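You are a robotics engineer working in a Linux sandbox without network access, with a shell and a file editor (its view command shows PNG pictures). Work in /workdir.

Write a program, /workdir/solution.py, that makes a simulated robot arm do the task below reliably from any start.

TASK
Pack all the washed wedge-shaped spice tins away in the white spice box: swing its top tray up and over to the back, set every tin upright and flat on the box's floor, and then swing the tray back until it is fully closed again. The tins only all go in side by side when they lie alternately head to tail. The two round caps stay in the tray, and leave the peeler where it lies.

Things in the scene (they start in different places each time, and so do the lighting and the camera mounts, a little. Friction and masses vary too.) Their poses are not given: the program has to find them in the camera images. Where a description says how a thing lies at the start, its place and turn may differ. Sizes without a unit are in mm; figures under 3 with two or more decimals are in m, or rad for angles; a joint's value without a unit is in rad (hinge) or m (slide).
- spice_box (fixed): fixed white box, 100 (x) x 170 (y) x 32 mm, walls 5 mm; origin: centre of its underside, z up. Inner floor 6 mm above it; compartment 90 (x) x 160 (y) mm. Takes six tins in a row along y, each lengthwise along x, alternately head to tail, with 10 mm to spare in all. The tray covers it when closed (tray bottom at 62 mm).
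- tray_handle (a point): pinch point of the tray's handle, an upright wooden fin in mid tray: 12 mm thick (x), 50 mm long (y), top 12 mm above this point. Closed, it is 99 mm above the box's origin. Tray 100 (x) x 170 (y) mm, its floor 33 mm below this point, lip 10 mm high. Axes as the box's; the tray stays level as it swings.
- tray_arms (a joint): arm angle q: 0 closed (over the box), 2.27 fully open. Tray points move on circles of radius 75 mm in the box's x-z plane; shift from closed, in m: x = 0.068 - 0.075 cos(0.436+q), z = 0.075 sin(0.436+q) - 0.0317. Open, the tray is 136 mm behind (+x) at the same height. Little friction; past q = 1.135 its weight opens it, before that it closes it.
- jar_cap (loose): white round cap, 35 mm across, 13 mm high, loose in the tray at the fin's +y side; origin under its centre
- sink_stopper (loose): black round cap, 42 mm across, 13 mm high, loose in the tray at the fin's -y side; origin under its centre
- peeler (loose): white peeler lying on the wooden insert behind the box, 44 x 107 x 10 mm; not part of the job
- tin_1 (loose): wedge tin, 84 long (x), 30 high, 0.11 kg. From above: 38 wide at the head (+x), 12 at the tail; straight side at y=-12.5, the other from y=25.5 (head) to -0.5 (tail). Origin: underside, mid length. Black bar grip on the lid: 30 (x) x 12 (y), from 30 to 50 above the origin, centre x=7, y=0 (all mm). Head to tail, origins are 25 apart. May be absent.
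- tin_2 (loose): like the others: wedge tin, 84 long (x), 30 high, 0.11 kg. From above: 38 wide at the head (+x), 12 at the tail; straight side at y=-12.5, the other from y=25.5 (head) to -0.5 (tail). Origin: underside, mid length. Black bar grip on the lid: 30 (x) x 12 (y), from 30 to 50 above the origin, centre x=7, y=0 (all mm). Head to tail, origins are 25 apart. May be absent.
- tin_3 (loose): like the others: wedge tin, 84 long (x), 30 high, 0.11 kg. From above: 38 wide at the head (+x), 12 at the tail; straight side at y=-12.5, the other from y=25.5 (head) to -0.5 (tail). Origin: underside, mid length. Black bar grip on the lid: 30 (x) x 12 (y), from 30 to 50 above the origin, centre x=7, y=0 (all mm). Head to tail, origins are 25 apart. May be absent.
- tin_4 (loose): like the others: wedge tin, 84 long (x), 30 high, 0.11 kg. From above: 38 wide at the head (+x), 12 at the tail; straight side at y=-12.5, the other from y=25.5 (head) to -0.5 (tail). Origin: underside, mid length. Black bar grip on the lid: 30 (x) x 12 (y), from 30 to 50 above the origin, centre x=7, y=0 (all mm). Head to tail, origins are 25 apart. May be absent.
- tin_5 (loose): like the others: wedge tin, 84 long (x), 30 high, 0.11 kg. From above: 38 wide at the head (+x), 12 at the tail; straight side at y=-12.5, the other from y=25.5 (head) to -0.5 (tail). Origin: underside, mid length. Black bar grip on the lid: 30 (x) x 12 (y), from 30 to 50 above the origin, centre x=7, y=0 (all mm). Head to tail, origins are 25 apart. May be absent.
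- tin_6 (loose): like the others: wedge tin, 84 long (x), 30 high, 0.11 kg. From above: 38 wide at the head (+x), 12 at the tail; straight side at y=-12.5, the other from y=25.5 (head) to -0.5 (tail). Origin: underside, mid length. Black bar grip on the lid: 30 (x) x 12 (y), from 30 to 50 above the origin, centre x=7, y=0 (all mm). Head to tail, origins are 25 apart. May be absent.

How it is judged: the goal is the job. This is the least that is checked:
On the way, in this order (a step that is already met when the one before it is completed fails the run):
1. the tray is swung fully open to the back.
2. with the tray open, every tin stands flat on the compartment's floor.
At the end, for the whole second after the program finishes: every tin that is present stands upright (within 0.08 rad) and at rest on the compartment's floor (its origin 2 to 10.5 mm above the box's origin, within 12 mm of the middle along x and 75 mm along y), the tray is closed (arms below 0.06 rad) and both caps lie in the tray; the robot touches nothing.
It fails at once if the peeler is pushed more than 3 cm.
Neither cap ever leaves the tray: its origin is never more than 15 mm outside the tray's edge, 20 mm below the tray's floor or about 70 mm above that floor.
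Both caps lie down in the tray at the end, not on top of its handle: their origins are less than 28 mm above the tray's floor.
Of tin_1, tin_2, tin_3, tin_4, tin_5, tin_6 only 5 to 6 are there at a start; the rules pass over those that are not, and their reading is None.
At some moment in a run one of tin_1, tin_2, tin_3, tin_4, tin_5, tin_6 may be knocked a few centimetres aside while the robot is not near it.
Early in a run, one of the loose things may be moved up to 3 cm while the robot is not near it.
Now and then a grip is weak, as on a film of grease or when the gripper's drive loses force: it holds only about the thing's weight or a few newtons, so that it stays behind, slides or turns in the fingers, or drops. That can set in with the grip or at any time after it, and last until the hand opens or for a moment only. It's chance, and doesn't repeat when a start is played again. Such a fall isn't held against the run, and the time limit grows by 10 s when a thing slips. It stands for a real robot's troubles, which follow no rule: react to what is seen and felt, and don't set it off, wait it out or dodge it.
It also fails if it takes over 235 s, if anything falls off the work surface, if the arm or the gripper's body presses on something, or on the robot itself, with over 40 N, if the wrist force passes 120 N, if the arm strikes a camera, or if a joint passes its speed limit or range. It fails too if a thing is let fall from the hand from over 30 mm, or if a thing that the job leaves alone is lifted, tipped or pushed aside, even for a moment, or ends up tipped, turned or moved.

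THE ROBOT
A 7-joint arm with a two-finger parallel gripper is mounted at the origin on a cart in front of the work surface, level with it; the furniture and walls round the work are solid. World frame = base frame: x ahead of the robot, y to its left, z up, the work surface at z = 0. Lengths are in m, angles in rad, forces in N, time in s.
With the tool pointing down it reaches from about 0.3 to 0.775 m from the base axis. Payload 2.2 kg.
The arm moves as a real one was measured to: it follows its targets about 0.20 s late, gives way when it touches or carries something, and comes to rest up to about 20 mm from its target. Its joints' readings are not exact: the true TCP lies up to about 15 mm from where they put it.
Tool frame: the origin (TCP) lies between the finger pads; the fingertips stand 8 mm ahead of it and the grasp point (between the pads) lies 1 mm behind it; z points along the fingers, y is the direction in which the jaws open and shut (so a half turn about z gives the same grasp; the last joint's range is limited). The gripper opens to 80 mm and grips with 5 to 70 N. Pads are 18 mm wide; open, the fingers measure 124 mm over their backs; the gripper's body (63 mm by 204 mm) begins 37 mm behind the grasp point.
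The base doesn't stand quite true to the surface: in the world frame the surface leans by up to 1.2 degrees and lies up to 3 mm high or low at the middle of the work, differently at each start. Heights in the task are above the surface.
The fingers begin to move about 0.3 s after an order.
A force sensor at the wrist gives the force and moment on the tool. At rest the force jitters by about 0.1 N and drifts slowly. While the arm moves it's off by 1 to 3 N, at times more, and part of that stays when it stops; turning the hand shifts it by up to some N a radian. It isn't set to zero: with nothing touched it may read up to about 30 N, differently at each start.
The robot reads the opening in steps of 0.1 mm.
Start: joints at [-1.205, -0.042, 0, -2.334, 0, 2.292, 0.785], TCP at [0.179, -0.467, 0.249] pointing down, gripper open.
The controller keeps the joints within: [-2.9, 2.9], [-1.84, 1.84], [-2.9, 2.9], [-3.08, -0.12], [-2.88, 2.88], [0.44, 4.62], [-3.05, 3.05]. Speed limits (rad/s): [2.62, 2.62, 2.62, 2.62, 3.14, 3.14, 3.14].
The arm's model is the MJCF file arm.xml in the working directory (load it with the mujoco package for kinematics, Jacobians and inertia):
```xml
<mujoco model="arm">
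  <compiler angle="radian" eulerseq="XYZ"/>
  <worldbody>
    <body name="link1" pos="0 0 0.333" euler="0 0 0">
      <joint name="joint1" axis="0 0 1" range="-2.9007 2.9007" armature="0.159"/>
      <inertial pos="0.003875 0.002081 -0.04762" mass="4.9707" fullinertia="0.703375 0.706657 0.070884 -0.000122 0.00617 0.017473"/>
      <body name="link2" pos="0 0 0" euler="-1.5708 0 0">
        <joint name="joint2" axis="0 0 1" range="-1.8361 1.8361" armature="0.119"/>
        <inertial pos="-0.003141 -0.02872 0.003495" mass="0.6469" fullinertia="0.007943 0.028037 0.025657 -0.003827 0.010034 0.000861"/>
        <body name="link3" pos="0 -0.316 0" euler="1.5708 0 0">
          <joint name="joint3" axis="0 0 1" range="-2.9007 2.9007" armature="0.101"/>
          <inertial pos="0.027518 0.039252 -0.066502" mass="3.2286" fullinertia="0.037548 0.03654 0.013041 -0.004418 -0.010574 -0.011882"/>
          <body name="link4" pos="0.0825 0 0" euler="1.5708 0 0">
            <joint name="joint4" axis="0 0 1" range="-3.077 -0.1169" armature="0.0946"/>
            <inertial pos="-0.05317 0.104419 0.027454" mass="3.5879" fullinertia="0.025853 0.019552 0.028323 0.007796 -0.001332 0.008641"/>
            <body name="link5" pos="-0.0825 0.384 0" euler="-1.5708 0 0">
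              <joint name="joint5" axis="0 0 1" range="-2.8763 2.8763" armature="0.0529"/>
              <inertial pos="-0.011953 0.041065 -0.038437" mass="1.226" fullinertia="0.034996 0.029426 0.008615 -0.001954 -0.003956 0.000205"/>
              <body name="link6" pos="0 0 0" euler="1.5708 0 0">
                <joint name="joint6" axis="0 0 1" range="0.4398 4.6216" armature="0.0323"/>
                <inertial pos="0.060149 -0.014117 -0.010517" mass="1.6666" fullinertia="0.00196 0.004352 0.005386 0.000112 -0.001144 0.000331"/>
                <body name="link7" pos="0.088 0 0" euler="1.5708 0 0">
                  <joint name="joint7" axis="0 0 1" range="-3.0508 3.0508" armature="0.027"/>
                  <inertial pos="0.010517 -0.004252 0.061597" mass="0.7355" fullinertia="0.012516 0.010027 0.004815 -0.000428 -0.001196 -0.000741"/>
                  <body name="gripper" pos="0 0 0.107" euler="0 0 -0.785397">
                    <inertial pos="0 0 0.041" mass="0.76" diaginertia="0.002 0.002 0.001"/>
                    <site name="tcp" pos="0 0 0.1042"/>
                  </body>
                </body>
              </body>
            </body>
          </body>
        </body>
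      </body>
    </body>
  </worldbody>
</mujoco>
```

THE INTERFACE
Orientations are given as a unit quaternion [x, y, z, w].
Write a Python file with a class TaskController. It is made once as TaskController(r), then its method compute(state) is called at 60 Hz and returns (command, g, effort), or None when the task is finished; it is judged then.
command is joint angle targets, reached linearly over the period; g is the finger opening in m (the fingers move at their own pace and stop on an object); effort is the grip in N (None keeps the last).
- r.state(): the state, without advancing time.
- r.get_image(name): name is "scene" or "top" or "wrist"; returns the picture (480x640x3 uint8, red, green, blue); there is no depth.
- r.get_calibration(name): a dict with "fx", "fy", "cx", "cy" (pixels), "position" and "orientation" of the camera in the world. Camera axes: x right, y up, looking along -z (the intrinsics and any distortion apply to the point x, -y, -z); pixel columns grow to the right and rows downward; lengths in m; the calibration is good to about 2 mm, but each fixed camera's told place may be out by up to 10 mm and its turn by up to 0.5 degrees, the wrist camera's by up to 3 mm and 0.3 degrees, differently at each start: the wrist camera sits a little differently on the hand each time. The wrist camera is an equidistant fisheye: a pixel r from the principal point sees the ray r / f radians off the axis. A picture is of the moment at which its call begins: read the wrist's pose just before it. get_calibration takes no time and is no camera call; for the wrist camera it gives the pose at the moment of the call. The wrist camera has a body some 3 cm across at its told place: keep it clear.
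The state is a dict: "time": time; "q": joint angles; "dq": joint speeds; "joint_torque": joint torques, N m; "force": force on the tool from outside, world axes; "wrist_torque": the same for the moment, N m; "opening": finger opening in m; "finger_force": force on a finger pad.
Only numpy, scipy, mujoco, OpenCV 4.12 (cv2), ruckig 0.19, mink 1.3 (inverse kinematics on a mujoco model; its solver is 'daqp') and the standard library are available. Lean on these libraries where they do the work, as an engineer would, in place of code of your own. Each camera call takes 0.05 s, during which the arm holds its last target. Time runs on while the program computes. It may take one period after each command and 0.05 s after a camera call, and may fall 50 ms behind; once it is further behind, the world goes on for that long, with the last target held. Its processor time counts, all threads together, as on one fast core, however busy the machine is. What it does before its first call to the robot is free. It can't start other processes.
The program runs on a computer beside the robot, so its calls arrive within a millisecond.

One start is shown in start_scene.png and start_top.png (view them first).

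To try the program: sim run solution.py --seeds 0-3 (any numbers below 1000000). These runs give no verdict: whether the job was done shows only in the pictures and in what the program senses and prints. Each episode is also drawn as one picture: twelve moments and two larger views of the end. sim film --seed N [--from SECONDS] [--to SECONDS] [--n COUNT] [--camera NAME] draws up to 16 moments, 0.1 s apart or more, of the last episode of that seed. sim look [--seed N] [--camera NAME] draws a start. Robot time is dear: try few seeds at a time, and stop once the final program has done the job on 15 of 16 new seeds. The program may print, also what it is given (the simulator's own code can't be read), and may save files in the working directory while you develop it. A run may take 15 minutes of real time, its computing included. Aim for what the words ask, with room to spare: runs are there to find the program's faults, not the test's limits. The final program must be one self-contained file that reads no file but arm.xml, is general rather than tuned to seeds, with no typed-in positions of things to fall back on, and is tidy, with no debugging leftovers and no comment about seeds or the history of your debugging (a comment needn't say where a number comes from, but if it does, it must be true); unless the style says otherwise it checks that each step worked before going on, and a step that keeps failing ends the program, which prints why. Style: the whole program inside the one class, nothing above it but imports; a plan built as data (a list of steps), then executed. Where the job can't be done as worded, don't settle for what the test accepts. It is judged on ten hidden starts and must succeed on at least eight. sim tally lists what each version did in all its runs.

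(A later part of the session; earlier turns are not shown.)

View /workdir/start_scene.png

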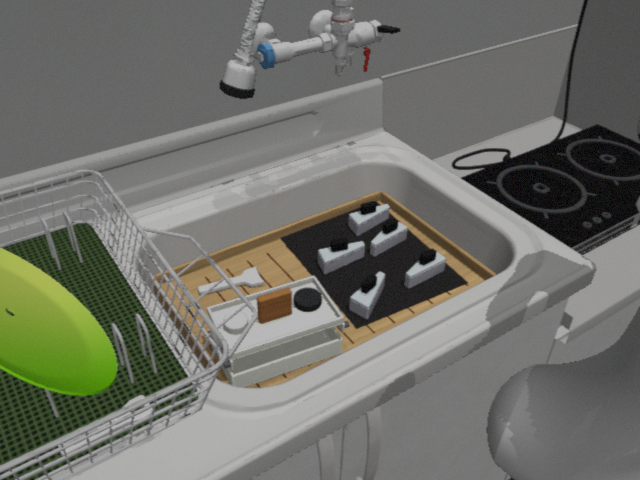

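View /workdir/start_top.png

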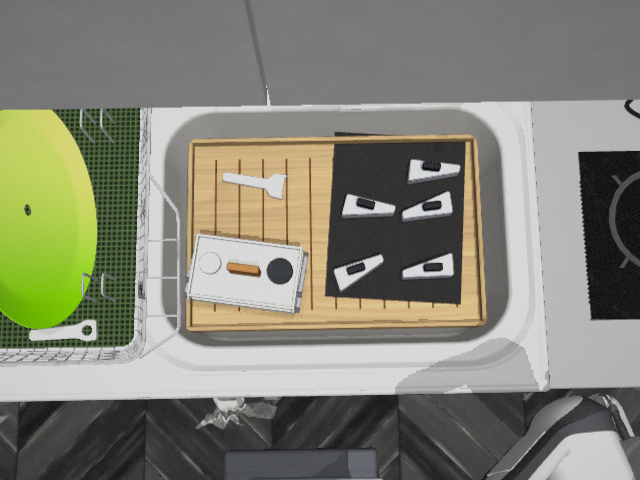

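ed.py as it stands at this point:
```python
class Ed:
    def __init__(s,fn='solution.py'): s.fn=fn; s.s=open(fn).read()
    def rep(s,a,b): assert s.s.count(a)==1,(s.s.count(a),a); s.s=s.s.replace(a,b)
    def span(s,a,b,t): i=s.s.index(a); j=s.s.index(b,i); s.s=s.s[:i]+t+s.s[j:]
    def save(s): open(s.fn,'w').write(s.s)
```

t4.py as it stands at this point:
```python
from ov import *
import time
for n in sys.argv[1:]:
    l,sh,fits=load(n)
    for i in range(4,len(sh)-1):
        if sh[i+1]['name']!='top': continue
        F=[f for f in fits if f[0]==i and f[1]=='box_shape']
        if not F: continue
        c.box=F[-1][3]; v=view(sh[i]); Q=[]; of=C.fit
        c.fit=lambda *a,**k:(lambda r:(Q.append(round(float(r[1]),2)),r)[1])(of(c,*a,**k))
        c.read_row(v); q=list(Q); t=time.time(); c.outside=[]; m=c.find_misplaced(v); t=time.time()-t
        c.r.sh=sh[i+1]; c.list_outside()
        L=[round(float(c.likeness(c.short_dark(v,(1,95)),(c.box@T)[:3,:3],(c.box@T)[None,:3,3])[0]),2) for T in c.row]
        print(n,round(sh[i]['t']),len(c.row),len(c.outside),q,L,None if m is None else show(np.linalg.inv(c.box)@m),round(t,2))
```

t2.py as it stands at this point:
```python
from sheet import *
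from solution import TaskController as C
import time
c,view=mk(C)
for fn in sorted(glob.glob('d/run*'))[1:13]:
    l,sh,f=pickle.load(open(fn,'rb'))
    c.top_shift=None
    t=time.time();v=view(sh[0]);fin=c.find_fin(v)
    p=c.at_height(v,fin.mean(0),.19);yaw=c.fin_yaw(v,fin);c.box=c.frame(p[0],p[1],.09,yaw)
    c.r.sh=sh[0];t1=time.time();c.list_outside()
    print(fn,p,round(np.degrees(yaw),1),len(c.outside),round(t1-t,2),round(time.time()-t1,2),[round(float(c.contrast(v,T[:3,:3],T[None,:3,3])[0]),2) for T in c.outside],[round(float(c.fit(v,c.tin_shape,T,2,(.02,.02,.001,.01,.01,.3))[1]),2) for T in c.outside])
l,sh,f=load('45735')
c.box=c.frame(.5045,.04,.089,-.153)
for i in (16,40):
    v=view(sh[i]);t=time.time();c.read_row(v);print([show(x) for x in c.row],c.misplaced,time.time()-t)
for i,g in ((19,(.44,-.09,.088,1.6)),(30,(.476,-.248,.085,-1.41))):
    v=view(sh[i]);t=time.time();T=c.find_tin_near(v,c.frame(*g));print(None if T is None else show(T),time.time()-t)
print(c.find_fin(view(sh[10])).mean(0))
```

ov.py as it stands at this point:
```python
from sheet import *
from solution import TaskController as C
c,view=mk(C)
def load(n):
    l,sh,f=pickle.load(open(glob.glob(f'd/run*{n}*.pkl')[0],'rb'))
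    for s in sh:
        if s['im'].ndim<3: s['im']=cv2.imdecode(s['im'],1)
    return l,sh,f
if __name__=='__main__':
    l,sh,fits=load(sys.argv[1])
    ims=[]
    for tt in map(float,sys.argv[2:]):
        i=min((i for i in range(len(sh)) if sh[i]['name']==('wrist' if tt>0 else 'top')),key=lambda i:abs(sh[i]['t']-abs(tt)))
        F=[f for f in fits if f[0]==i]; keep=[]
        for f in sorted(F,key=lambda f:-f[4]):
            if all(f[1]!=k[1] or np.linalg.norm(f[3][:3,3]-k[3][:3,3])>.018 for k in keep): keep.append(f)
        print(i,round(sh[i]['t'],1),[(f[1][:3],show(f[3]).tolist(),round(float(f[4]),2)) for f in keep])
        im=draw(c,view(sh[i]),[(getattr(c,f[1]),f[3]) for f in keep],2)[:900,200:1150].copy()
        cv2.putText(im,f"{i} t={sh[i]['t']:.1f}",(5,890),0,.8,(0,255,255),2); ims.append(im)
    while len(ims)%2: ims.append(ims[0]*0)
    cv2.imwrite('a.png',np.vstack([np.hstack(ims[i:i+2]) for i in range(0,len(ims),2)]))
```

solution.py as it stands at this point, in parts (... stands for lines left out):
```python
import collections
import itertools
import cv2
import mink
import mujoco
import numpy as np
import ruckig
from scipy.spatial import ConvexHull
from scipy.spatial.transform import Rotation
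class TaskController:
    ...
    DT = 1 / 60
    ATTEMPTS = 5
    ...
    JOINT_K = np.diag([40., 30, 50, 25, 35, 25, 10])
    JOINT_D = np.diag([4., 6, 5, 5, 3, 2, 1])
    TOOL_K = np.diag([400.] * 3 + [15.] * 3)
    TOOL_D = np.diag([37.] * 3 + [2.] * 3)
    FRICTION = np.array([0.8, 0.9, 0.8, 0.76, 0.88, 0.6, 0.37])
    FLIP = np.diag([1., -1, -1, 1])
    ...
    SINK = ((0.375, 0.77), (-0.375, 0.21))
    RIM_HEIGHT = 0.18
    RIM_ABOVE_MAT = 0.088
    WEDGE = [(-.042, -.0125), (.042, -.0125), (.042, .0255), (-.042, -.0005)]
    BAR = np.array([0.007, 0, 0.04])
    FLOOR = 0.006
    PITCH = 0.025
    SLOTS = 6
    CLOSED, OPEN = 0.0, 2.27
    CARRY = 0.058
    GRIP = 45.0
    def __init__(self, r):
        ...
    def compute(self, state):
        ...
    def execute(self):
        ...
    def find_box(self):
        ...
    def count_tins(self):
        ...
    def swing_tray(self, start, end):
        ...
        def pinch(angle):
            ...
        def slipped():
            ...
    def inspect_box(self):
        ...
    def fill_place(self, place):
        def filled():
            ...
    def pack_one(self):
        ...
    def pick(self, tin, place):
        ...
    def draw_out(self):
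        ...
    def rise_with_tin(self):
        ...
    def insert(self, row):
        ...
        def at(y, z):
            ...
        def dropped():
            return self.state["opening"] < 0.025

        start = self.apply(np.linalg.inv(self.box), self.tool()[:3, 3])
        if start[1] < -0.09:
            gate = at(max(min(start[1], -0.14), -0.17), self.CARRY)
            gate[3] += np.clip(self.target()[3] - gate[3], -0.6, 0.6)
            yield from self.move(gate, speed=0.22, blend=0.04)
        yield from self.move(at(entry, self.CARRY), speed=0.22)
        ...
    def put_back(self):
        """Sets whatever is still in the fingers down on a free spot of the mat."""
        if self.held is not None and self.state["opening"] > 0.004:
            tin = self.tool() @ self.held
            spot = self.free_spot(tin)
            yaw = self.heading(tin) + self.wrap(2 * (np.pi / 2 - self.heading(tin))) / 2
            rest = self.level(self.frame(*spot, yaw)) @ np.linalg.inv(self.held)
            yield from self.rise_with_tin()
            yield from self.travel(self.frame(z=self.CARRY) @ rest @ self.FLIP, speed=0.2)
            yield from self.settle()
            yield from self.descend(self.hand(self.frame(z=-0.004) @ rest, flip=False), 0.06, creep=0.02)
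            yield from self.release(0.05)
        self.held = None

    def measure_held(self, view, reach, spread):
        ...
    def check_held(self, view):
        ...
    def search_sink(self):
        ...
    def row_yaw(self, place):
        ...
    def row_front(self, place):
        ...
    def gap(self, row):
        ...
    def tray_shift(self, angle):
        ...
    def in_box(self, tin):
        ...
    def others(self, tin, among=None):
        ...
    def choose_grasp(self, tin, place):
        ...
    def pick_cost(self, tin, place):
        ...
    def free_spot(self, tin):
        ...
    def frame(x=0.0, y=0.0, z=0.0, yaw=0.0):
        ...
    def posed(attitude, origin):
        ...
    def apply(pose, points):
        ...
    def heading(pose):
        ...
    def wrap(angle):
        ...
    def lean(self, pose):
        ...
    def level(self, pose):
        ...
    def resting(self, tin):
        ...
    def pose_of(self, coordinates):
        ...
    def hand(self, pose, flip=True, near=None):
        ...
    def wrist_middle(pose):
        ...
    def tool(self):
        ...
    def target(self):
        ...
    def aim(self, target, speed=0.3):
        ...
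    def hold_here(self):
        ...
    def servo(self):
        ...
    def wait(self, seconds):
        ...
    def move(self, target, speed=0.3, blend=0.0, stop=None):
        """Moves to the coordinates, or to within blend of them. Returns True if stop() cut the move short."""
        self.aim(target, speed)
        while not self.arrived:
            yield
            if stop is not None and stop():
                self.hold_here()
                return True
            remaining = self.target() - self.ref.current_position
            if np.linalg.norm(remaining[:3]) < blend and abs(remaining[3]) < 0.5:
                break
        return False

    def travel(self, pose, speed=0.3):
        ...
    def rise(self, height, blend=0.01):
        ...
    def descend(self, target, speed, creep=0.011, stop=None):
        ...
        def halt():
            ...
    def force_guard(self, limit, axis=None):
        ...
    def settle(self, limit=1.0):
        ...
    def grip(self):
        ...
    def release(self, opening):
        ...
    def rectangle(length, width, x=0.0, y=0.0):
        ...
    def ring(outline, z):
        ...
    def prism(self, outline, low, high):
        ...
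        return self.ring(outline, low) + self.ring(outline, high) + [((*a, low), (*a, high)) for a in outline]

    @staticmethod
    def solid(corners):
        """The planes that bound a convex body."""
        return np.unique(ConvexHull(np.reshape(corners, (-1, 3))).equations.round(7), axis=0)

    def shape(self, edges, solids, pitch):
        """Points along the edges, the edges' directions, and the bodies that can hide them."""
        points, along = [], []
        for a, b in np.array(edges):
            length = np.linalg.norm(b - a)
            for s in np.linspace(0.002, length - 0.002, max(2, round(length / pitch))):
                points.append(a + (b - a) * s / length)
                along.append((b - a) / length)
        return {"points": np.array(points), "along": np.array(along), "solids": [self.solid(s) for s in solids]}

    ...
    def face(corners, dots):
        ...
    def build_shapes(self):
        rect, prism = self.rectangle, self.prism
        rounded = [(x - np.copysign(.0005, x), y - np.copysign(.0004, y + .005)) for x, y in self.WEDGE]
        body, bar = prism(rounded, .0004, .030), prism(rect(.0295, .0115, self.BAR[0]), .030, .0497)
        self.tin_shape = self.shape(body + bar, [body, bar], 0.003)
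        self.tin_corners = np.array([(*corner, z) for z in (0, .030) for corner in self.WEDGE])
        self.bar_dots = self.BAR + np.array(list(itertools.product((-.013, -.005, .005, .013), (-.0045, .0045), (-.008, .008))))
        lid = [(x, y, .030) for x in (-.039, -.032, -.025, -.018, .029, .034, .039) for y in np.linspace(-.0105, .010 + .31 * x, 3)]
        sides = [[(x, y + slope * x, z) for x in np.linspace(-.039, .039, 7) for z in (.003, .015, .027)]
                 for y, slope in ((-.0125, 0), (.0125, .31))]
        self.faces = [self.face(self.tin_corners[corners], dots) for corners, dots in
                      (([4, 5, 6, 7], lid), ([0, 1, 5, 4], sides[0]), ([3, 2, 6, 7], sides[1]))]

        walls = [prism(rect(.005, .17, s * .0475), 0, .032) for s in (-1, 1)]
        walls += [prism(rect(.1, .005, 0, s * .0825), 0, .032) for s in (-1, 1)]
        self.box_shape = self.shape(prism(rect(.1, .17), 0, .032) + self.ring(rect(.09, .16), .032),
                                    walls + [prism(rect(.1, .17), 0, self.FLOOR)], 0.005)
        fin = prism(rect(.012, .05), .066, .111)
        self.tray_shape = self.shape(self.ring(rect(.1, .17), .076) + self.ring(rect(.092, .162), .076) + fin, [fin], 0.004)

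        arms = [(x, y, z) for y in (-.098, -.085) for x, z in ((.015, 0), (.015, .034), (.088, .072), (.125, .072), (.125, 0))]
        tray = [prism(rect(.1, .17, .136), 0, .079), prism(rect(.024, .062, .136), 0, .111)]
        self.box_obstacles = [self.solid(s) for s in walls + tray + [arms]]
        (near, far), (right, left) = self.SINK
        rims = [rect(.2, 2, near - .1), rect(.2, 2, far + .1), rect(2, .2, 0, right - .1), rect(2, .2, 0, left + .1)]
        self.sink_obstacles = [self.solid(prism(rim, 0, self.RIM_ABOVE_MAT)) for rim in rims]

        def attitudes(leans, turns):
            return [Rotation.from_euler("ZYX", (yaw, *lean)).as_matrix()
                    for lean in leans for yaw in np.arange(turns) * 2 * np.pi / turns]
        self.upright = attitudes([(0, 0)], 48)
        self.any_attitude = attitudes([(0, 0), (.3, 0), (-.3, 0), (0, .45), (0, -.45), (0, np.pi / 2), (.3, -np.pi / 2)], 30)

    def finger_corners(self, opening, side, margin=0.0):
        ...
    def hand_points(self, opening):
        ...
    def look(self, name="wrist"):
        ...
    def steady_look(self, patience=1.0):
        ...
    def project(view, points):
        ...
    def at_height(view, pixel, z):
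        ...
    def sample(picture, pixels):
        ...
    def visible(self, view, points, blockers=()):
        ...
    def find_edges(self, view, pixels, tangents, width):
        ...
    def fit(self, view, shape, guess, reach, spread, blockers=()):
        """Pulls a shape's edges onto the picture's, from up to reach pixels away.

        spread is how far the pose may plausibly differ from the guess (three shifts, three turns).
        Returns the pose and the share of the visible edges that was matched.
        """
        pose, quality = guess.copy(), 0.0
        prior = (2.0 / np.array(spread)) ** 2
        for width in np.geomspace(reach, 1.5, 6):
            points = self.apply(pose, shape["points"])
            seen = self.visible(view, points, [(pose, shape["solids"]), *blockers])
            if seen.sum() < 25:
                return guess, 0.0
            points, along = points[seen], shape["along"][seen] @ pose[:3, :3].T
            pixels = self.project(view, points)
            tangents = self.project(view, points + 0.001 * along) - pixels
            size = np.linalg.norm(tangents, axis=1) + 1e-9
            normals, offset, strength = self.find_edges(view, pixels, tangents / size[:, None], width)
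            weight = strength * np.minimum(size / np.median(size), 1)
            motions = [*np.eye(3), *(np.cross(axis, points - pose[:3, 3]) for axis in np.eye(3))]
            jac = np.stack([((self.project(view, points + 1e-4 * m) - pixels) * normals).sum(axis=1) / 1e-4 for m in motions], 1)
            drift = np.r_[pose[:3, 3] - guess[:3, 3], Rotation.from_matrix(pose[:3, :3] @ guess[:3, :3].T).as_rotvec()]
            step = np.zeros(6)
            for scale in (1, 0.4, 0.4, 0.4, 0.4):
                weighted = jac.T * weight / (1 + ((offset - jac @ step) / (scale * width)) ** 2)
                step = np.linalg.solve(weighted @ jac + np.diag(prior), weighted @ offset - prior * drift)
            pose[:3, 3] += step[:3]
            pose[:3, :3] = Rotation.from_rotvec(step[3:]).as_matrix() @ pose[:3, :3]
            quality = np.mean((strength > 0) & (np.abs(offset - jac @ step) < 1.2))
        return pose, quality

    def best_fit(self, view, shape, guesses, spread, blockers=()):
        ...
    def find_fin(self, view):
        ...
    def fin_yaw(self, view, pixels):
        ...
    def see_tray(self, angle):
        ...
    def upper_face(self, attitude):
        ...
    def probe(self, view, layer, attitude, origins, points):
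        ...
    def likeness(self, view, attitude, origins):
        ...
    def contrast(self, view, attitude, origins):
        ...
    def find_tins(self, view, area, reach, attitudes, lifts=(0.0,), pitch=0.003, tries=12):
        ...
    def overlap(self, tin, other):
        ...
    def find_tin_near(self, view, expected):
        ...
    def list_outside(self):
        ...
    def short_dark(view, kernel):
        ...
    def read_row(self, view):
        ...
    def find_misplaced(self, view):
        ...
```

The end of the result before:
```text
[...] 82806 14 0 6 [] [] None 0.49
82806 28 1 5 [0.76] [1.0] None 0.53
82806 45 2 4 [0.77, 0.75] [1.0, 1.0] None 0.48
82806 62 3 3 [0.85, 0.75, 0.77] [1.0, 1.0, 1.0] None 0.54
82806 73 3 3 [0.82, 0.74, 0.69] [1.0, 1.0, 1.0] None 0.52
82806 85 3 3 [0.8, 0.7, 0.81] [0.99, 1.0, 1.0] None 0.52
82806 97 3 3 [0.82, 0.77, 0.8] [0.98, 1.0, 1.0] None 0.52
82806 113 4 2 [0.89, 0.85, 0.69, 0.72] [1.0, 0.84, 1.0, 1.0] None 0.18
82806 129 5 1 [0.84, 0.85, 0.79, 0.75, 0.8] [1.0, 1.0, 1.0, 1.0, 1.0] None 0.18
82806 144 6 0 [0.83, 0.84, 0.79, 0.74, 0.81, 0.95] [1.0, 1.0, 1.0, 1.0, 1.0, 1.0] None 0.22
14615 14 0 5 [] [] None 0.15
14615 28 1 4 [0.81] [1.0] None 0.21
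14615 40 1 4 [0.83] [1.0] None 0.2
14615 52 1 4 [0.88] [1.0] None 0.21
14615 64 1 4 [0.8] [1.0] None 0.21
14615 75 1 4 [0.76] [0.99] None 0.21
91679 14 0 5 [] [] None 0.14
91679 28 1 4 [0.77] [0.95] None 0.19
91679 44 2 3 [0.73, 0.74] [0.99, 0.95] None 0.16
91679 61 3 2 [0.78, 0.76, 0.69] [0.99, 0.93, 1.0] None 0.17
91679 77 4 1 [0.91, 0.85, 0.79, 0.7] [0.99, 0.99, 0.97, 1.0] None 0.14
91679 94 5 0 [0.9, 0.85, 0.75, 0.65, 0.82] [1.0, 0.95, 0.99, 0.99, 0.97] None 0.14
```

```bash
cd /workdir; python - <<'E'
from ed import *
e=Ed()
e.rep('''            quality = np.mean((strength > 0) & (np.abs(offset - jac @ step) < 1.2))
        return pose, quality
''','''        matched = (strength > 0) & (np.abs(offset - jac @ step) < 1.2)
        black_on_black = shape["black"][seen] & (self.sample(view["dark"], pixels + [[[-2.5]], [[2.5]]] * normals).min(axis=0) > 0.5)
        return pose, matched[~black_on_black].sum() / max((~black_on_black).sum(), 20)
''')
e.rep("        pose, quality = guess.copy(), 0.0\n","        pose = guess.copy()\n")
e.rep('''        return {"points": np.array(points), "along": np.array(along), "solids": [self.solid(s) for s in solids]}''','''        points = np.array(points)
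        return {"points": points, "along": np.array(along), "black": points[:, 2] > black_above,
                "solids": [self.solid(s) for s in solids]}''')
e.rep("def shape(self, edges, solids, pitch):","def shape(self, edges, solids, pitch, black_above=np.inf):")
e.rep("[body, bar], 0.003)","[body, bar], 0.003, black_above=0.031)")
e.rep("Points along the edges, the edges' directions, and the bodies that can hide them.","Points along the edges, the edges' directions, which are black, and the bodies that can hide them.")
e.save()
E
python t4.py 64427 82806 91679 | cut -c1-130;python t2.py | cut -c1-150
cat > drop.py <<'E'

Base2=TaskController
class TaskController(Base2):
    # test harness: lets a tin go part-way through a carry
    ATTEMPTS=7
    def __init__(s,r):
        s.rng=np.random.default_rng(); s.at=None; s.n=0; s.dropped=False; super().__init__(r)
    def insert(s,row):
        if not s.dropped and s.state['time']<170:
            s.at=s.state['time']+s.rng.uniform(*WINDOW); s.dropped=True
        else: s.dropped=False
        r=yield from super().insert(row); s.at=None; return r
    def compute(s,st):
        out=super().compute(st)
        if out is not None and s.at is not None and s.at<st['time']<s.at+.2:
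            if st['time']-s.at<1/60: print('  DROP order %.1f'%st['time'],show(np.linalg.inv(s.box)@s.tool()@s.held))
            return out[0],0.036,out[2]
        return out
WINDOW=(0.0,1.6)
E
cat solution.py wrap.py drop.py > wd.py; sim run wd.py --seeds 7-8 | cut -c1-260
```

```text
64427 14 0 6 [] [] None 0.2
64427 27 1 5 [0.73] [0.9] None 0.21
64427 33 1 5 [0.71] [0.9] None 0.21
64427 49 2 4 [0.7, 0.72] [0.93, 0.96] None 0.15
64427 65 3 3 [0.76, 0.76, 0.64] [0.98, 0.98, 0.98] None 0.17
64427 82 4 2 [0.84, 0.85, 0.7, 0.74] [0.99, 0.91, 0.98, 0.99] None 0.13
64427 99 5 1 [0.87, 0.87, 0.75, 0.81, 0.7] [0.99, 0.91, 0.97, 0.99, 0.99] None 0.14
64427 113 6 0 [0.87, 0.84, 0.7, 0.86, 0.8, 0.94] [1.0, 0.91, 0.99, 1.0, 0.99, 1.0] None 0.14
82806 14 0 6 [] [] None 0.47
82806 28 1 5 [0.8] [1.0] None 0.53
82806 45 2 4 [0.83, 0.8] [1.0, 1.0] None 0.47
82806 62 3 3 [0.85, 0.79, 0.81] [1.0, 1.0, 1.0] None 0.48
82806 73 3 3 [0.81, 0.79, 0.72] [1.0, 1.0, 1.0] None 0.51
82806 85 3 3 [0.83, 0.76, 0.85] [0.99, 1.0, 1.0] None 0.5
82806 97 3 3 [0.83, 0.83, 0.83] [0.98, 1.0, 1.0] None 0.5
82806 113 4 2 [0.9, 0.9, 0.75, 0.76] [1.0, 0.84, 1.0, 1.0] None 0.16
82806 129 5 1 [0.87, 0.89, 0.85, 0.8, 0.84] [1.0, 1.0, 1.0, 1.0, 1.0] None 0.17
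82806 144 6 0 [0.85, 0.87, 0.85, 0.79, 0.85, 0.95] [1.0, 1.0, 1.0, 1.0, 1.0, 1.0] None 0.21
91679 14 0 5 [] [] None 0.13
91679 28 1 4 [0.77] [0.95] None 0.18
91679 44 2 3 [0.77, 0.75] [0.99, 0.95] None 0.14
91679 61 3 2 [0.79, 0.78, 0.7] [0.99, 0.93, 1.0] None 0.15
91679 77 4 1 [0.92, 0.83, 0.82, 0.71] [0.99, 0.99, 0.97, 1.0] None 0.12
91679 94 5 0 [0.91, 0.86, 0.74, 0.64, 0.82] [1.0, 0.95, 0.99, 0.99, 0.97] None 0.13
d/run001_96800.pkl [0.4714 0.0338 0.19  ] 3.8 6 0.02 0.29 [0.82, 0.87, 0.82, 0.89, 0.87, 0.89] [1.0, 1.0, 0.99, 0.8, 0.82, 0.82]
d/run002_11675.pkl [0.4987 0.0458 0.19  ] -9.7 5 0.01 0.25 [0.82, 0.87, 0.88, 0.89, 0.89] [1.0, 0.98, 0.94, 0.89, 0.83]
d/run003_71544.pkl [0.4925 0.0473 0.19  ] -7.7 5 0.01 0.31 [0.88, 0.9, 0.86, 0.9, 0.89] [1.0, 0.84, 0.8, 0.76, 0.68]
d/run004_72083.pkl [0.4859 0.048  0.19  ] -10.7 6 0.01 0.26 [0.9, 0.86, 0.88, 0.9, 0.89, 0.9] [1.0, 0.99, 0.92, 0.86, 0.78, 0.71]
d/run005_87430.pkl [0.4795 0.0246 0.19  ] -3.5 5 0.01 0.28 [0.85, 0.85, 0.82, 0.87, 0.87] [0.99, 1.0, 0.76, 0.83, 0.72]
d/run006_12675.pkl [0.4796 0.0546 0.19  ] 4.0 5 0.01 0.27 [0.84, 0.81, 0.88, 0.9, 0.9] [1.0, 0.99, 0.86, 0.73, 0.76]
d/run007_92533.pkl [0.4948 0.0405 0.19  ] -8.1 5 0.01 0.28 [0.87, 0.88, 0.89, 0.9, 0.89] [1.0, 0.99, 0.89, 0.81, 0.76]
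d/run008_53979.pkl [0.4898 0.0526 0.19  ] -0.1 5 0.01 0.26 [0.86, 0.84, 0.87, 0.88, 0.88] [1.0, 0.98, 0.96, 0.94, 0.69]
d/run009_64551.pkl [0.4814 0.0397 0.19  ] -8.5 5 0.01 0.29 [0.87, 0.84, 0.81, 0.88, 0.88] [0.93, 0.98, 0.98, 0.91, 0.74]
d/run010_55295.pkl [0.4856 0.0476 0.19  ] -11.1 5 0.01 0.26 [0.82, 0.86, 0.89, 0.87, 0.89] [1.0, 0.99, 0.98, 0.9, 0.83]
d/run011_56356.pkl [0.4704 0.0647 0.19  ] -2.2 6 0.01 0.26 [0.85, 0.87, 0.88, 0.89, 0.9, 0.89] [1.0, 1.0, 0.83, 0.83, 0.81, 0.72]
d/run012_72176.pkl [0.5205 0.0485 0.19  ] 7.8 6 0.01 0.27 [0.87, 0.88, 0.87, 0.89, 0.88, 0.86] [0.96, 0.85, 0.85, 0.88, 0.76, 0.74]
[] None 0.0045926570892333984
[array([  2.6, -24.2,   5.7, 179.8,   0.4,   0.3])] None 0.013857364654541016
[441.9 -82.2  87.6  92.2   0.3   1.2] 0.03786778450012207
[ 478.2 -242.6   88.3  -79.9   -1.    -1.1] 0.023863554000854492
[345.1669 250.8607]
seed 7: ran (124.42 s, 2.78 s of it while the program computed)
  peaks (forces smoothed over 0.04 s; joint_speed as a share of its limit): {'wrist_N': 8.15, 'joint_speed': 0.62}
  printed:
    13.9 row [] out 5 mis None box [501.3, 33.0, 91.9, -6.0, -0.7, -0.4]
      19.5 held [-0.8, 7.9, -46.2, -90.0, -0.2, -0.2] clear -0.1 h 0.046 q7 0.72
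      DROP order 22.1 [8.8, -103.4, 57.9, -152.7, -0.3, -0.3]
    24.7 row [[-3.0, -15.8, 5.9, -0.5]] out 4 mis None box [501.3, 33.0, 91.9, -6.0, -0.8, -0.3]
      30.7 held [-0.0, -6.5, -46.0, 90.1, -0.0, 0.2] clear 26.2 h 0.046 q7 0.25
    40.9 row [[-3.2, 15.5, 5.9, 0.1], [0.0, -9.4, 6.0, -0.3]] out 3 mis None box [501.4, 33.2, 91.8, -6.0, -0.8, -0.2]
      46.4 held [-1.0, 7.5, -46.4, -90.0, -0.5, -0.5] clear 0.7 h 0.046 q7 0.87
      DROP order 49.1 [-4.6, -107.5, 58.5, -161.2, -0.2, -0.0]
    51.4 row [[-3.2, 15.6, 5.9, -0.1], [-1.0, -9.2, 5.7, -0.2], [-3.0, -43.3, 6.0, -0.2]] out 2 mis None box [501.4, 32.9, 91.8, -6.0, -0.8, -0.2]
      56.1 held [-2.4, 7.9, -46.6, -90.0, -0.3, -1.2] clear 5.8 h 0.046 q7 2.45
    64.8 row [[-3.4, 40.7, 5.9, 0.6], [0.0, 15.5, 6.0, 0.1], [-1.9, -9.6, 5.9, -0.4]] out 2 mis None box [501.5, 33.2, 91.6, -6.0, -0.8, -0.1]
    64.8 s, fill place 4: the tin is not in its place in the row
      70.2 held [-0.7, -6.6, -50.6, 90.0, 0.2, 0.7] clear 0.5 h 0.0505 q7 0.51
      DROP order 72.9 [-4.5, -81.4, 57.5, 11.5, 0.3, 0.1]
    75.2 row [[-3.5, 40.5, 5.9, 0.7], [-0.2, 15.3, 6.0, 0.4], [-1.9, -9.5, 5.9, -0.1], [-4.1, -49.3, 6.1, 8.6]] out 1 mis None box [501.4, 33.1, 91.7, -6.1, -0.9, -0.0]
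      79.8 held [-1.6, -6.7, -46.2, 90.5, 0.4, 0.7] clear 8.1 h 0.046 q7 2.27
    88.6 row [[-3.5, 66.1, 6.0, 0.3], [-0.6, 41.9, 6.0, -1.7], [-3.3, 16.7, 6.0, 0.3], [-0.0, -9.4, 6.0, -0.2]] out 1 mis None box [501.5, 33.2, 91.5, -6.1, -0.9, 0.0]
    88.6 s, fill place 5: the tin is not in its place in the row
      94.2 held [-0.6, 7.4, -46.5, -89.9, -0.7, -0.6] clear 1.0 h 0.046 q7 0.51
      DROP order 96.4 [34.1, -191.3, 58.1, -134.0, -0.7, -0.3]
    99.2 row [[-3.4, 66.3, 6.0, 0.3], [-0.9, 41.0, 5.8, 1.1], [-3.4, 15.8, 5.9, -0.7], [-0.6, -9.0, 5.8, 0.2]] out 1 mis None box [501.4, 33.0, 91.3, -6.1, -0.9, 0.0]
    99.2 s, fill place 5: the tin slipped from the fingers
      104.1 held [-2.2, 7.5, -51.0, -90.1, -0.3, -0.8] clear 0.5 h 0.0505 q7 2.04
    112.8 row [[-3.3, 66.2, 6.0, 0.3], [-0.8, 41.1, 5.9, 1.3], [-3.3, 16.7, 6.0, 0.8], [-0.1, -8.9, 6.1, 0.7], [-0.6, -34.7, 5.8, -0.4]] out 0 mis None box [501.5, 33.1, 91.5, -6.0, -0.9, 0.0]
    Done: 5 tins packed and the tray closed
    saved d/run019_68076.pkl
seed 8: ran (103.92 s, 11.08 s of it while the program computed)
  peaks (forces smoothed over 0.04 s; joint_speed as a share of its limit): {'wrist_N': 8.07, 'joint_speed': 0.55}
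  printed:
    14.1 row [] out 5 mis None box [486.7, 51.1, 89.1, 6.2, 0.5, -1.6]
      20.0 held [-0.3, 8.1, -46.4, -89.9, -0.1, -0.6] clear 4.0 h 0.046 q7 0.10
      DROP order 21.9 [-29.0, -166.3, 55.1, -92.0, -0.1, -0.7]
    24.6 row [] out 5 mis None box [486.8, 51.0, 89.2, 6.1, 0.5, -1.6]
    24.6 s, fill place 1: the tin slipped from the fingers
      29.8 held [-1.9, 8.1, -46.2, -89.9, -0.1, -0.9] clear 7.2 h 0.046 q7 1.19
    37.0 row [[0.5, -10.0, 5.5, 0.0]] out 4 mis None box [486.8, 51.2, 89.1, 6.2, 0.4, -1.6]
      42.3 held [-1.1, -6.3, -50.5, 89.9, 0.1, 0.6] clear 3.3 h 0.0505 q7 0.87
      DROP order 44.4 [15.6, -142.9, 56.3, 36.9, 0.2, 0.4]
    54.1 row [[0.6, -6.9, 5.7, 2.1]] out 3 mis [-1.4, -33.5, 13.7, 21.1, -8.9, -3.6] box [486.7, 51.0, 89.1, 6.2, 0.4, -1.5]
    54.1 s, fill place 2: the tin slipped from the fingers
    57.6 row [[0.6, -6.8, 5.6, 2.0]] out 3 mis [8.6, -30.4, 18.4, -175.7, 5.2, 1.9] box [486.8, 51.0, 89.3, 6.1, 0.4, -1.5]
    57.6 s, fill place 2: the tin is not where it was seen
    65.4 row [[0.6, -7.0, 5.7, 2.3]] out 3 mis [12.9, -62.8, 14.3, -162.8, -1.5, 79.3] box [486.8, 51.1, 89.1, 6.2, 0.4, -1.5]
    65.4 s, fill place 2: the tin is not where it was seen
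    76.2 row [[0.6, -6.9, 5.7, 2.3]] out 3 mis [13.1, -62.9, 14.5, -162.5, 0.4, 80.8] box [486.8, 51.0, 89.3, 6.2, 0.3, -1.5]
    76.2 s, fill place 2: the tin is not where it was seen
    87.1 row [[0.6, -6.9, 5.7, 2.1]] out 3 mis [13.6, -62.5, 15.2, -162.8, 0.4, 79.1] box [486.8, 51.1, 89.1, 6.2, 0.3, -1.4]
    87.1 s, fill place 2: the tin is not where it was seen
    97.9 row [[0.6, -6.9, 5.7, 2.3]] out 3 mis [-1.4, -33.3, 13.5, 21.2, -8.6, -3.6] box [486.8, 51.0, 89.2, 6.1, 0.3, -1.4]
    97.9 s, fill place 2: the tin is not where it was seen
    101.5 row [[0.6, -6.8, 5.7, 2.0]] out 3 mis [-0.8, -32.9, 12.5, 21.2, -9.4, -3.6] box [486.8, 51.1, 89.1, 6.1, 0.3, -1.4]
    101.5 s, fill place 2: the tin is not where it was seen
    Stopped: could not fill place 2 in 7 attempts: the tin is not where it was seen
    saved d/run018_82885.pkl
seed 7 drawn, picture: /workdir/pics/film_23_7.png
seed 8 drawn, picture: /workdir/pics/film_23_8.png
2 run
```

```bash
cd /workdir; python - <<'E'
from ov import *
l,sh,f=load('82885')
print([(i,x['name'][0],round(x['t'],1)) for i,x in enumerate(sh)][15:40])
I=[i for i,x in enumerate(sh) if 45<x['t']<64 and x['name']=='wrist'][:4]
ims=[cv2.resize(sh[i]['im'][...,::-1],None,fx=1.5,fy=1.5) for i in I]
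cv2.imwrite('a.png',np.vstack([np.hstack(ims[:2]),np.hstack(ims[2:])]))
E
```

View /workdir/a.png

```text
[(15, 'w', 27.3), (16, 'w', 29.8), (17, 'w', 31.1), (18, 'w', 32.5), (19, 'w', 33.4), (20, 'w', 36.9), (21, 't', 37.0), (22, 'w', 38.9), (23, 'w', 39.9), (24, 'w', 42.3), (25, 'w', 43.5), (26, 'w', 45.2), (27, 'w', 54.0), (28, 't', 54.1), (29, 'w', 55.9), (30, 'w', 57.5), (31, 't', 57.6), (32, 'w', 61.5), (33, 'w', 65.4), (34, 't', 65.4), (35, 'w', 70.9), (36, 'w', 76.2), (37, 't', 76.2), (38, 'w', 81.8), (39, 'w', 87.1)]
```

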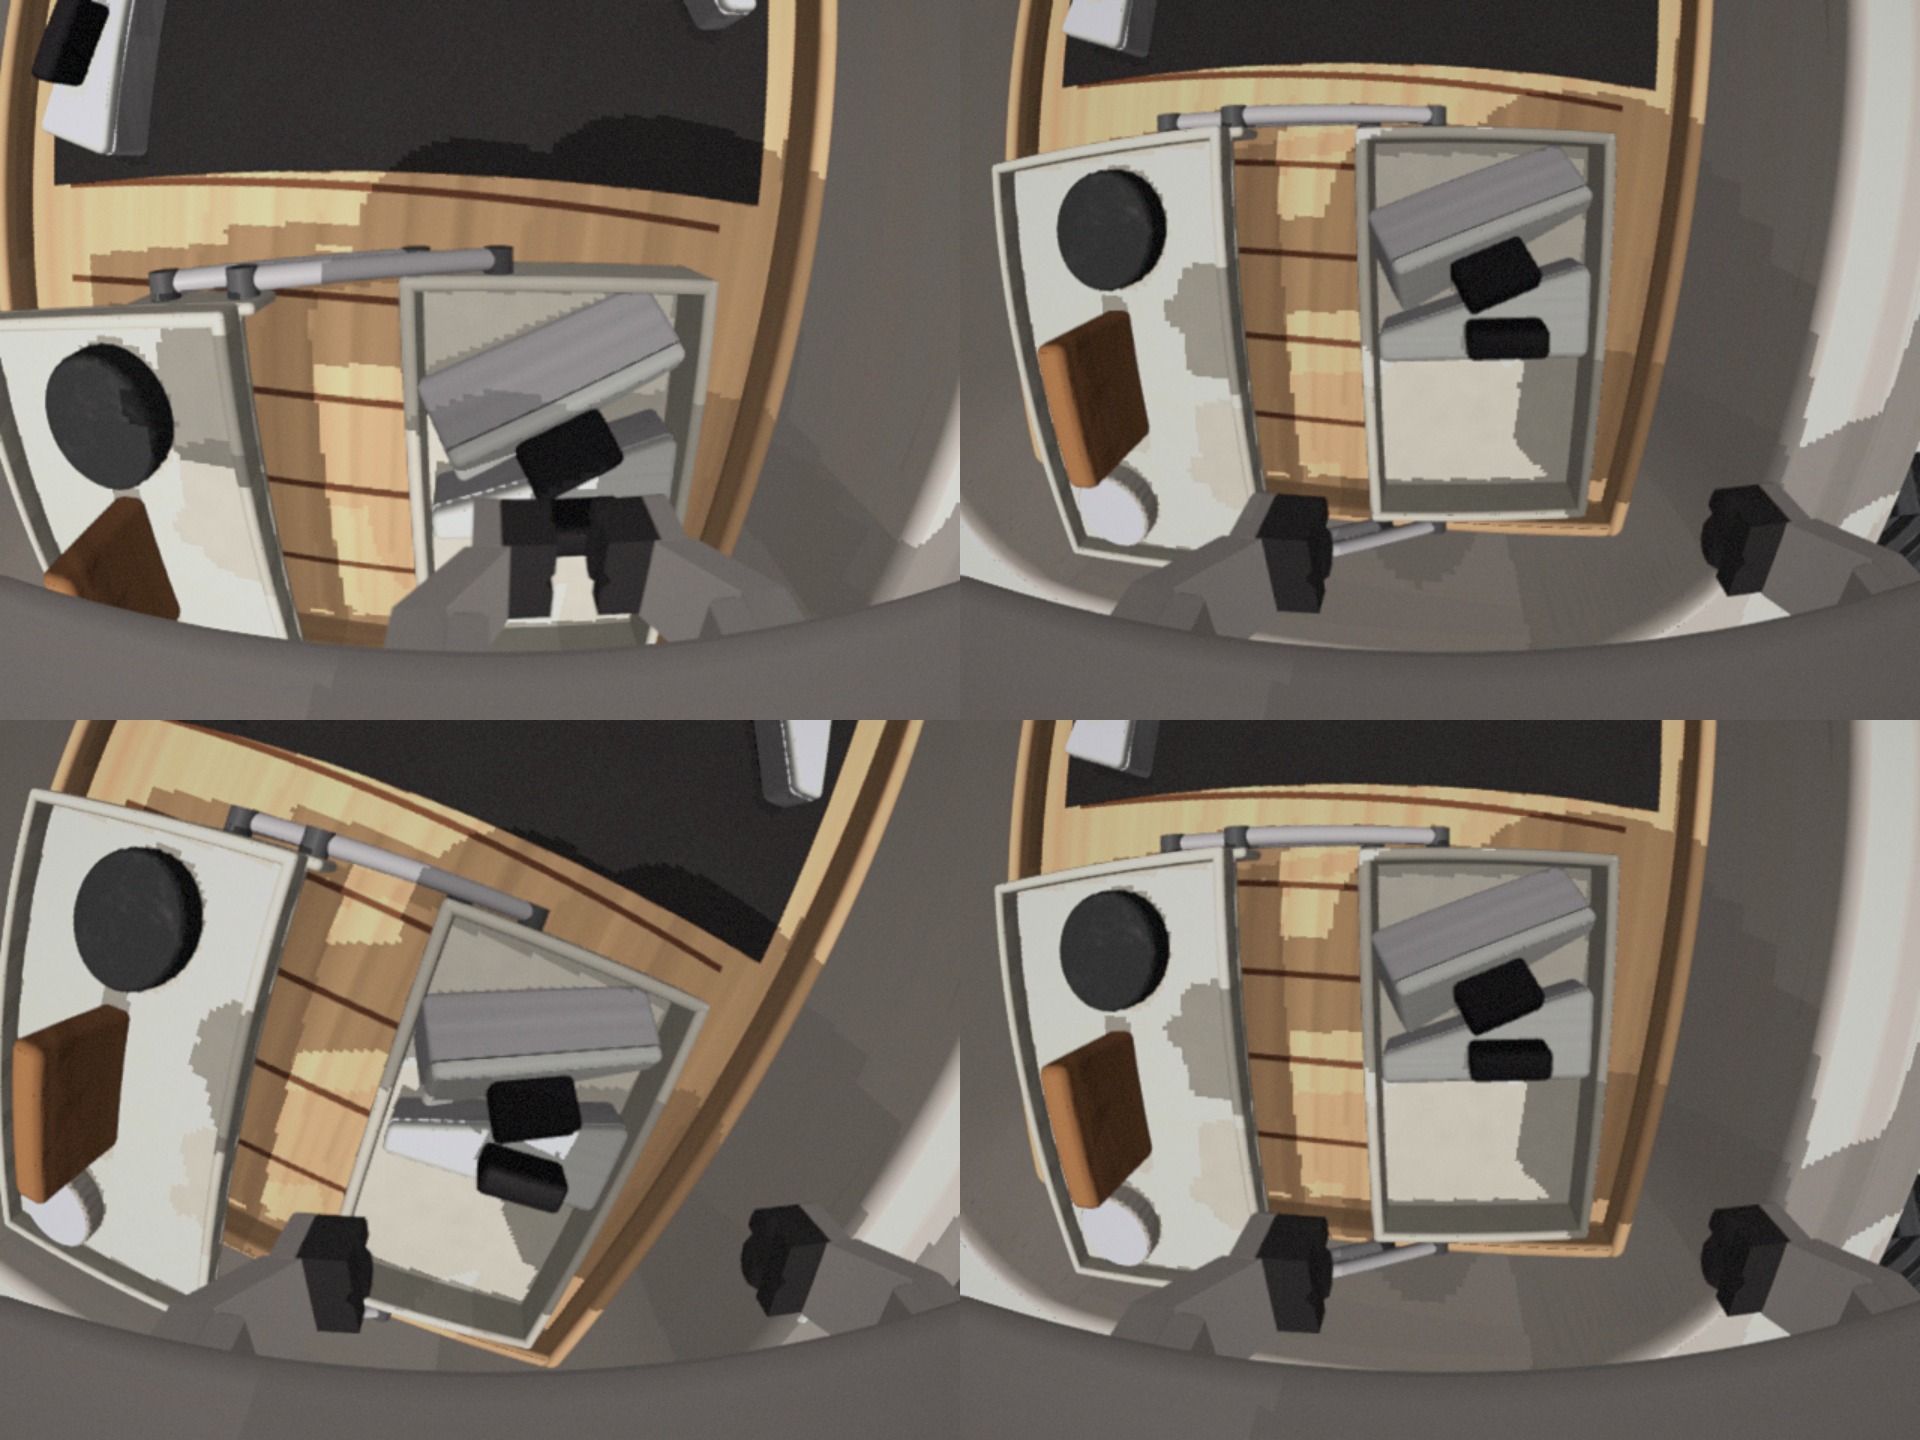

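```bash
cd /workdir; python - <<'E'
from ed import *
e=Ed()
e.rep("(.3, -np.pi / 2)]","(-.3, -np.pi / 2)]")
e.rep('''        if self.held is not None and self.state["opening"] > 0.004:
''','''        if self.held is not None and self.state["opening"] < 0.028:
            yield from self.grip()
        if self.held is not None and self.state["opening"] > 0.004:
''')
e.rep('''            gate[3] += np.clip(self.target()[3] - gate[3], -0.6, 0.6)
            yield from self.move(gate, speed=0.22, blend=0.04)
''','''            yield from self.move(gate, speed=0.22, blend=0.03)
''')
e.rep("abs(remaining[3]) < 0.5:","abs(remaining[3]) < 10 * blend:")
e.save()
E
python - <<'E'
from ov import *
l,sh,fits=load('82885')
ims=[]
for i in (27,30,33,36):
    c.box=[f for f in fits if f[0]==i and f[1]=='box_shape'][-1][3]; v=view(sh[i]); c.outside=[]; c.read_row(v); m=c.find_misplaced(v)
    print(len(c.row),show(np.linalg.inv(c.box)@m),c.fit(v,c.tin_shape,m,2,(.01,)*6)[1])
E
cat solution.py wrap.py > w.py; sim run w.py --seeds 20-25 > o.txt; grep -v " row \| held " o.txt | cut -c1-200; grep held o.txt | awk '{print $(NF-4),$(NF-2),$NF}' | tr '\n' ';'
```

```text
1 [  9.4 -65.9  24.6  25.  -15.8 -78.9] 0.543859649122807
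1 [  9.5 -65.6  23.8  25.  -15.9 -78.3] 0.5654761904761905
1 [  9.5 -66.2  25.3  25.1 -16.  -80.1] 0.5433526011560693
1 [  6.2 -64.3  19.8  21.2  -8.8 -73.9] 0.6063829787234043
seed 20: ran (4.54 s, 0.26 s of it while the program computed)
  peaks (forces smoothed over 0.04 s; joint_speed as a share of its limit): {'wrist_N': 1.71, 'joint_speed': 0.39}
  printed:
    2.6 s, count the tins: 0 tins seen
    2.7 s, count the tins: 0 tins seen
    2.9 s, count the tins: 0 tins seen
    3.0 s, count the tins: 0 tins seen
    3.2 s, count the tins: 0 tins seen
    Stopped: could not count the tins in 5 attempts: 0 tins seen
    saved d/run020_58299.pkl
seed 21: ran (116.84 s, 4.24 s of it while the program computed)
  peaks (forces smoothed over 0.04 s; joint_speed as a share of its limit): {'wrist_N': 6.84, 'joint_speed': 0.57}
  printed:
    71.7 s, fill place 4: the tin slipped from the fingers
    Done: 5 tins packed and the tray closed
    saved d/run023_42438.pkl
seed 22: ran (5.67 s, 1.35 s of it while the program computed)
  peaks (forces smoothed over 0.04 s; joint_speed as a share of its limit): {'wrist_N': 1.67, 'joint_speed': 0.35}
  printed:
    2.6 s, count the tins: 0 tins seen
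    3.0 s, count the tins: 0 tins seen
    3.3 s, count the tins: 0 tins seen
    3.7 s, count the tins: 0 tins seen
    4.1 s, count the tins: 0 tins seen
    Stopped: could not count the tins in 5 attempts: 0 tins seen
    saved d/run021_88143.pkl
seed 23: ran (137.32 s, 3.12 s of it while the program computed)
  peaks (forces smoothed over 0.04 s; joint_speed as a share of its limit): {'wrist_N': 7.44, 'joint_speed': 0.57}
  printed:
    111.8 s, fill place 6: the tin was out of reach lengthwise and is being moved
    Done: 6 tins packed and the tray closed
    saved d/run024_38165.pkl
seed 24: ran (139.8 s, 3.32 s of it while the program computed)
  peaks (forces smoothed over 0.04 s; joint_speed as a share of its limit): {'wrist_N': 10.33, 'joint_speed': 0.58}
  printed:
    54.3 s, fill place 3: the tin slipped from the fingers
    113.7 s, fill place 6: the tin slipped from the fingers
    Done: 6 tins packed and the tray closed
    saved d/run025_22415.pkl
seed 25: ran (5.08 s, 0.75 s of it while the program computed)
  peaks (forces smoothed over 0.04 s; joint_speed as a share of its limit): {'wrist_N': 1.67, 'joint_speed': 0.39}
  printed:
    2.6 s, count the tins: 0 tins seen
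    2.9 s, count the tins: 0 tins seen
    3.1 s, count the tins: 0 tins seen
    3.4 s, count the tins: 0 tins seen
    3.6 s, count the tins: 0 tins seen
    Stopped: could not count the tins in 5 attempts: 0 tins seen
    saved d/run022_96331.pkl
seed 20 drawn, picture: /workdir/pics/film_29_20.png
seed 21 drawn, picture: /workdir/pics/film_29_21.png
seed 22 drawn, picture: /workdir/pics/film_29_22.png
seed 23 drawn, picture: /workdir/pics/film_29_23.png
seed 24 drawn, picture: /workdir/pics/film_29_24.png
seed 25 drawn, picture: /workdir/pics/film_29_25.png
6 run
18.1 0.046 0.69;41.4 0.046 0.28;23.1 0.046 0.53;8.7 0.046 0.84;7.2 0.046 0.84;0.2 0.046 0.32;1.1 0.046 0.93;28.7 0.046 0.45;0.5 0.0505 0.24;33.4 0.046 0.10;36.2 0.046 0.78;5.8 0.046 -0.98;18.3 0.046 0.52;5.5 0.046 0.31;22.3 0.046 0.41;4.8 0.046 0.55;7.1 0.046 0.56;31.7 0.046 0.65;0.5 0.0505 0.32;14.1 0.046 0.68;15.6 0.046 0.68;
```

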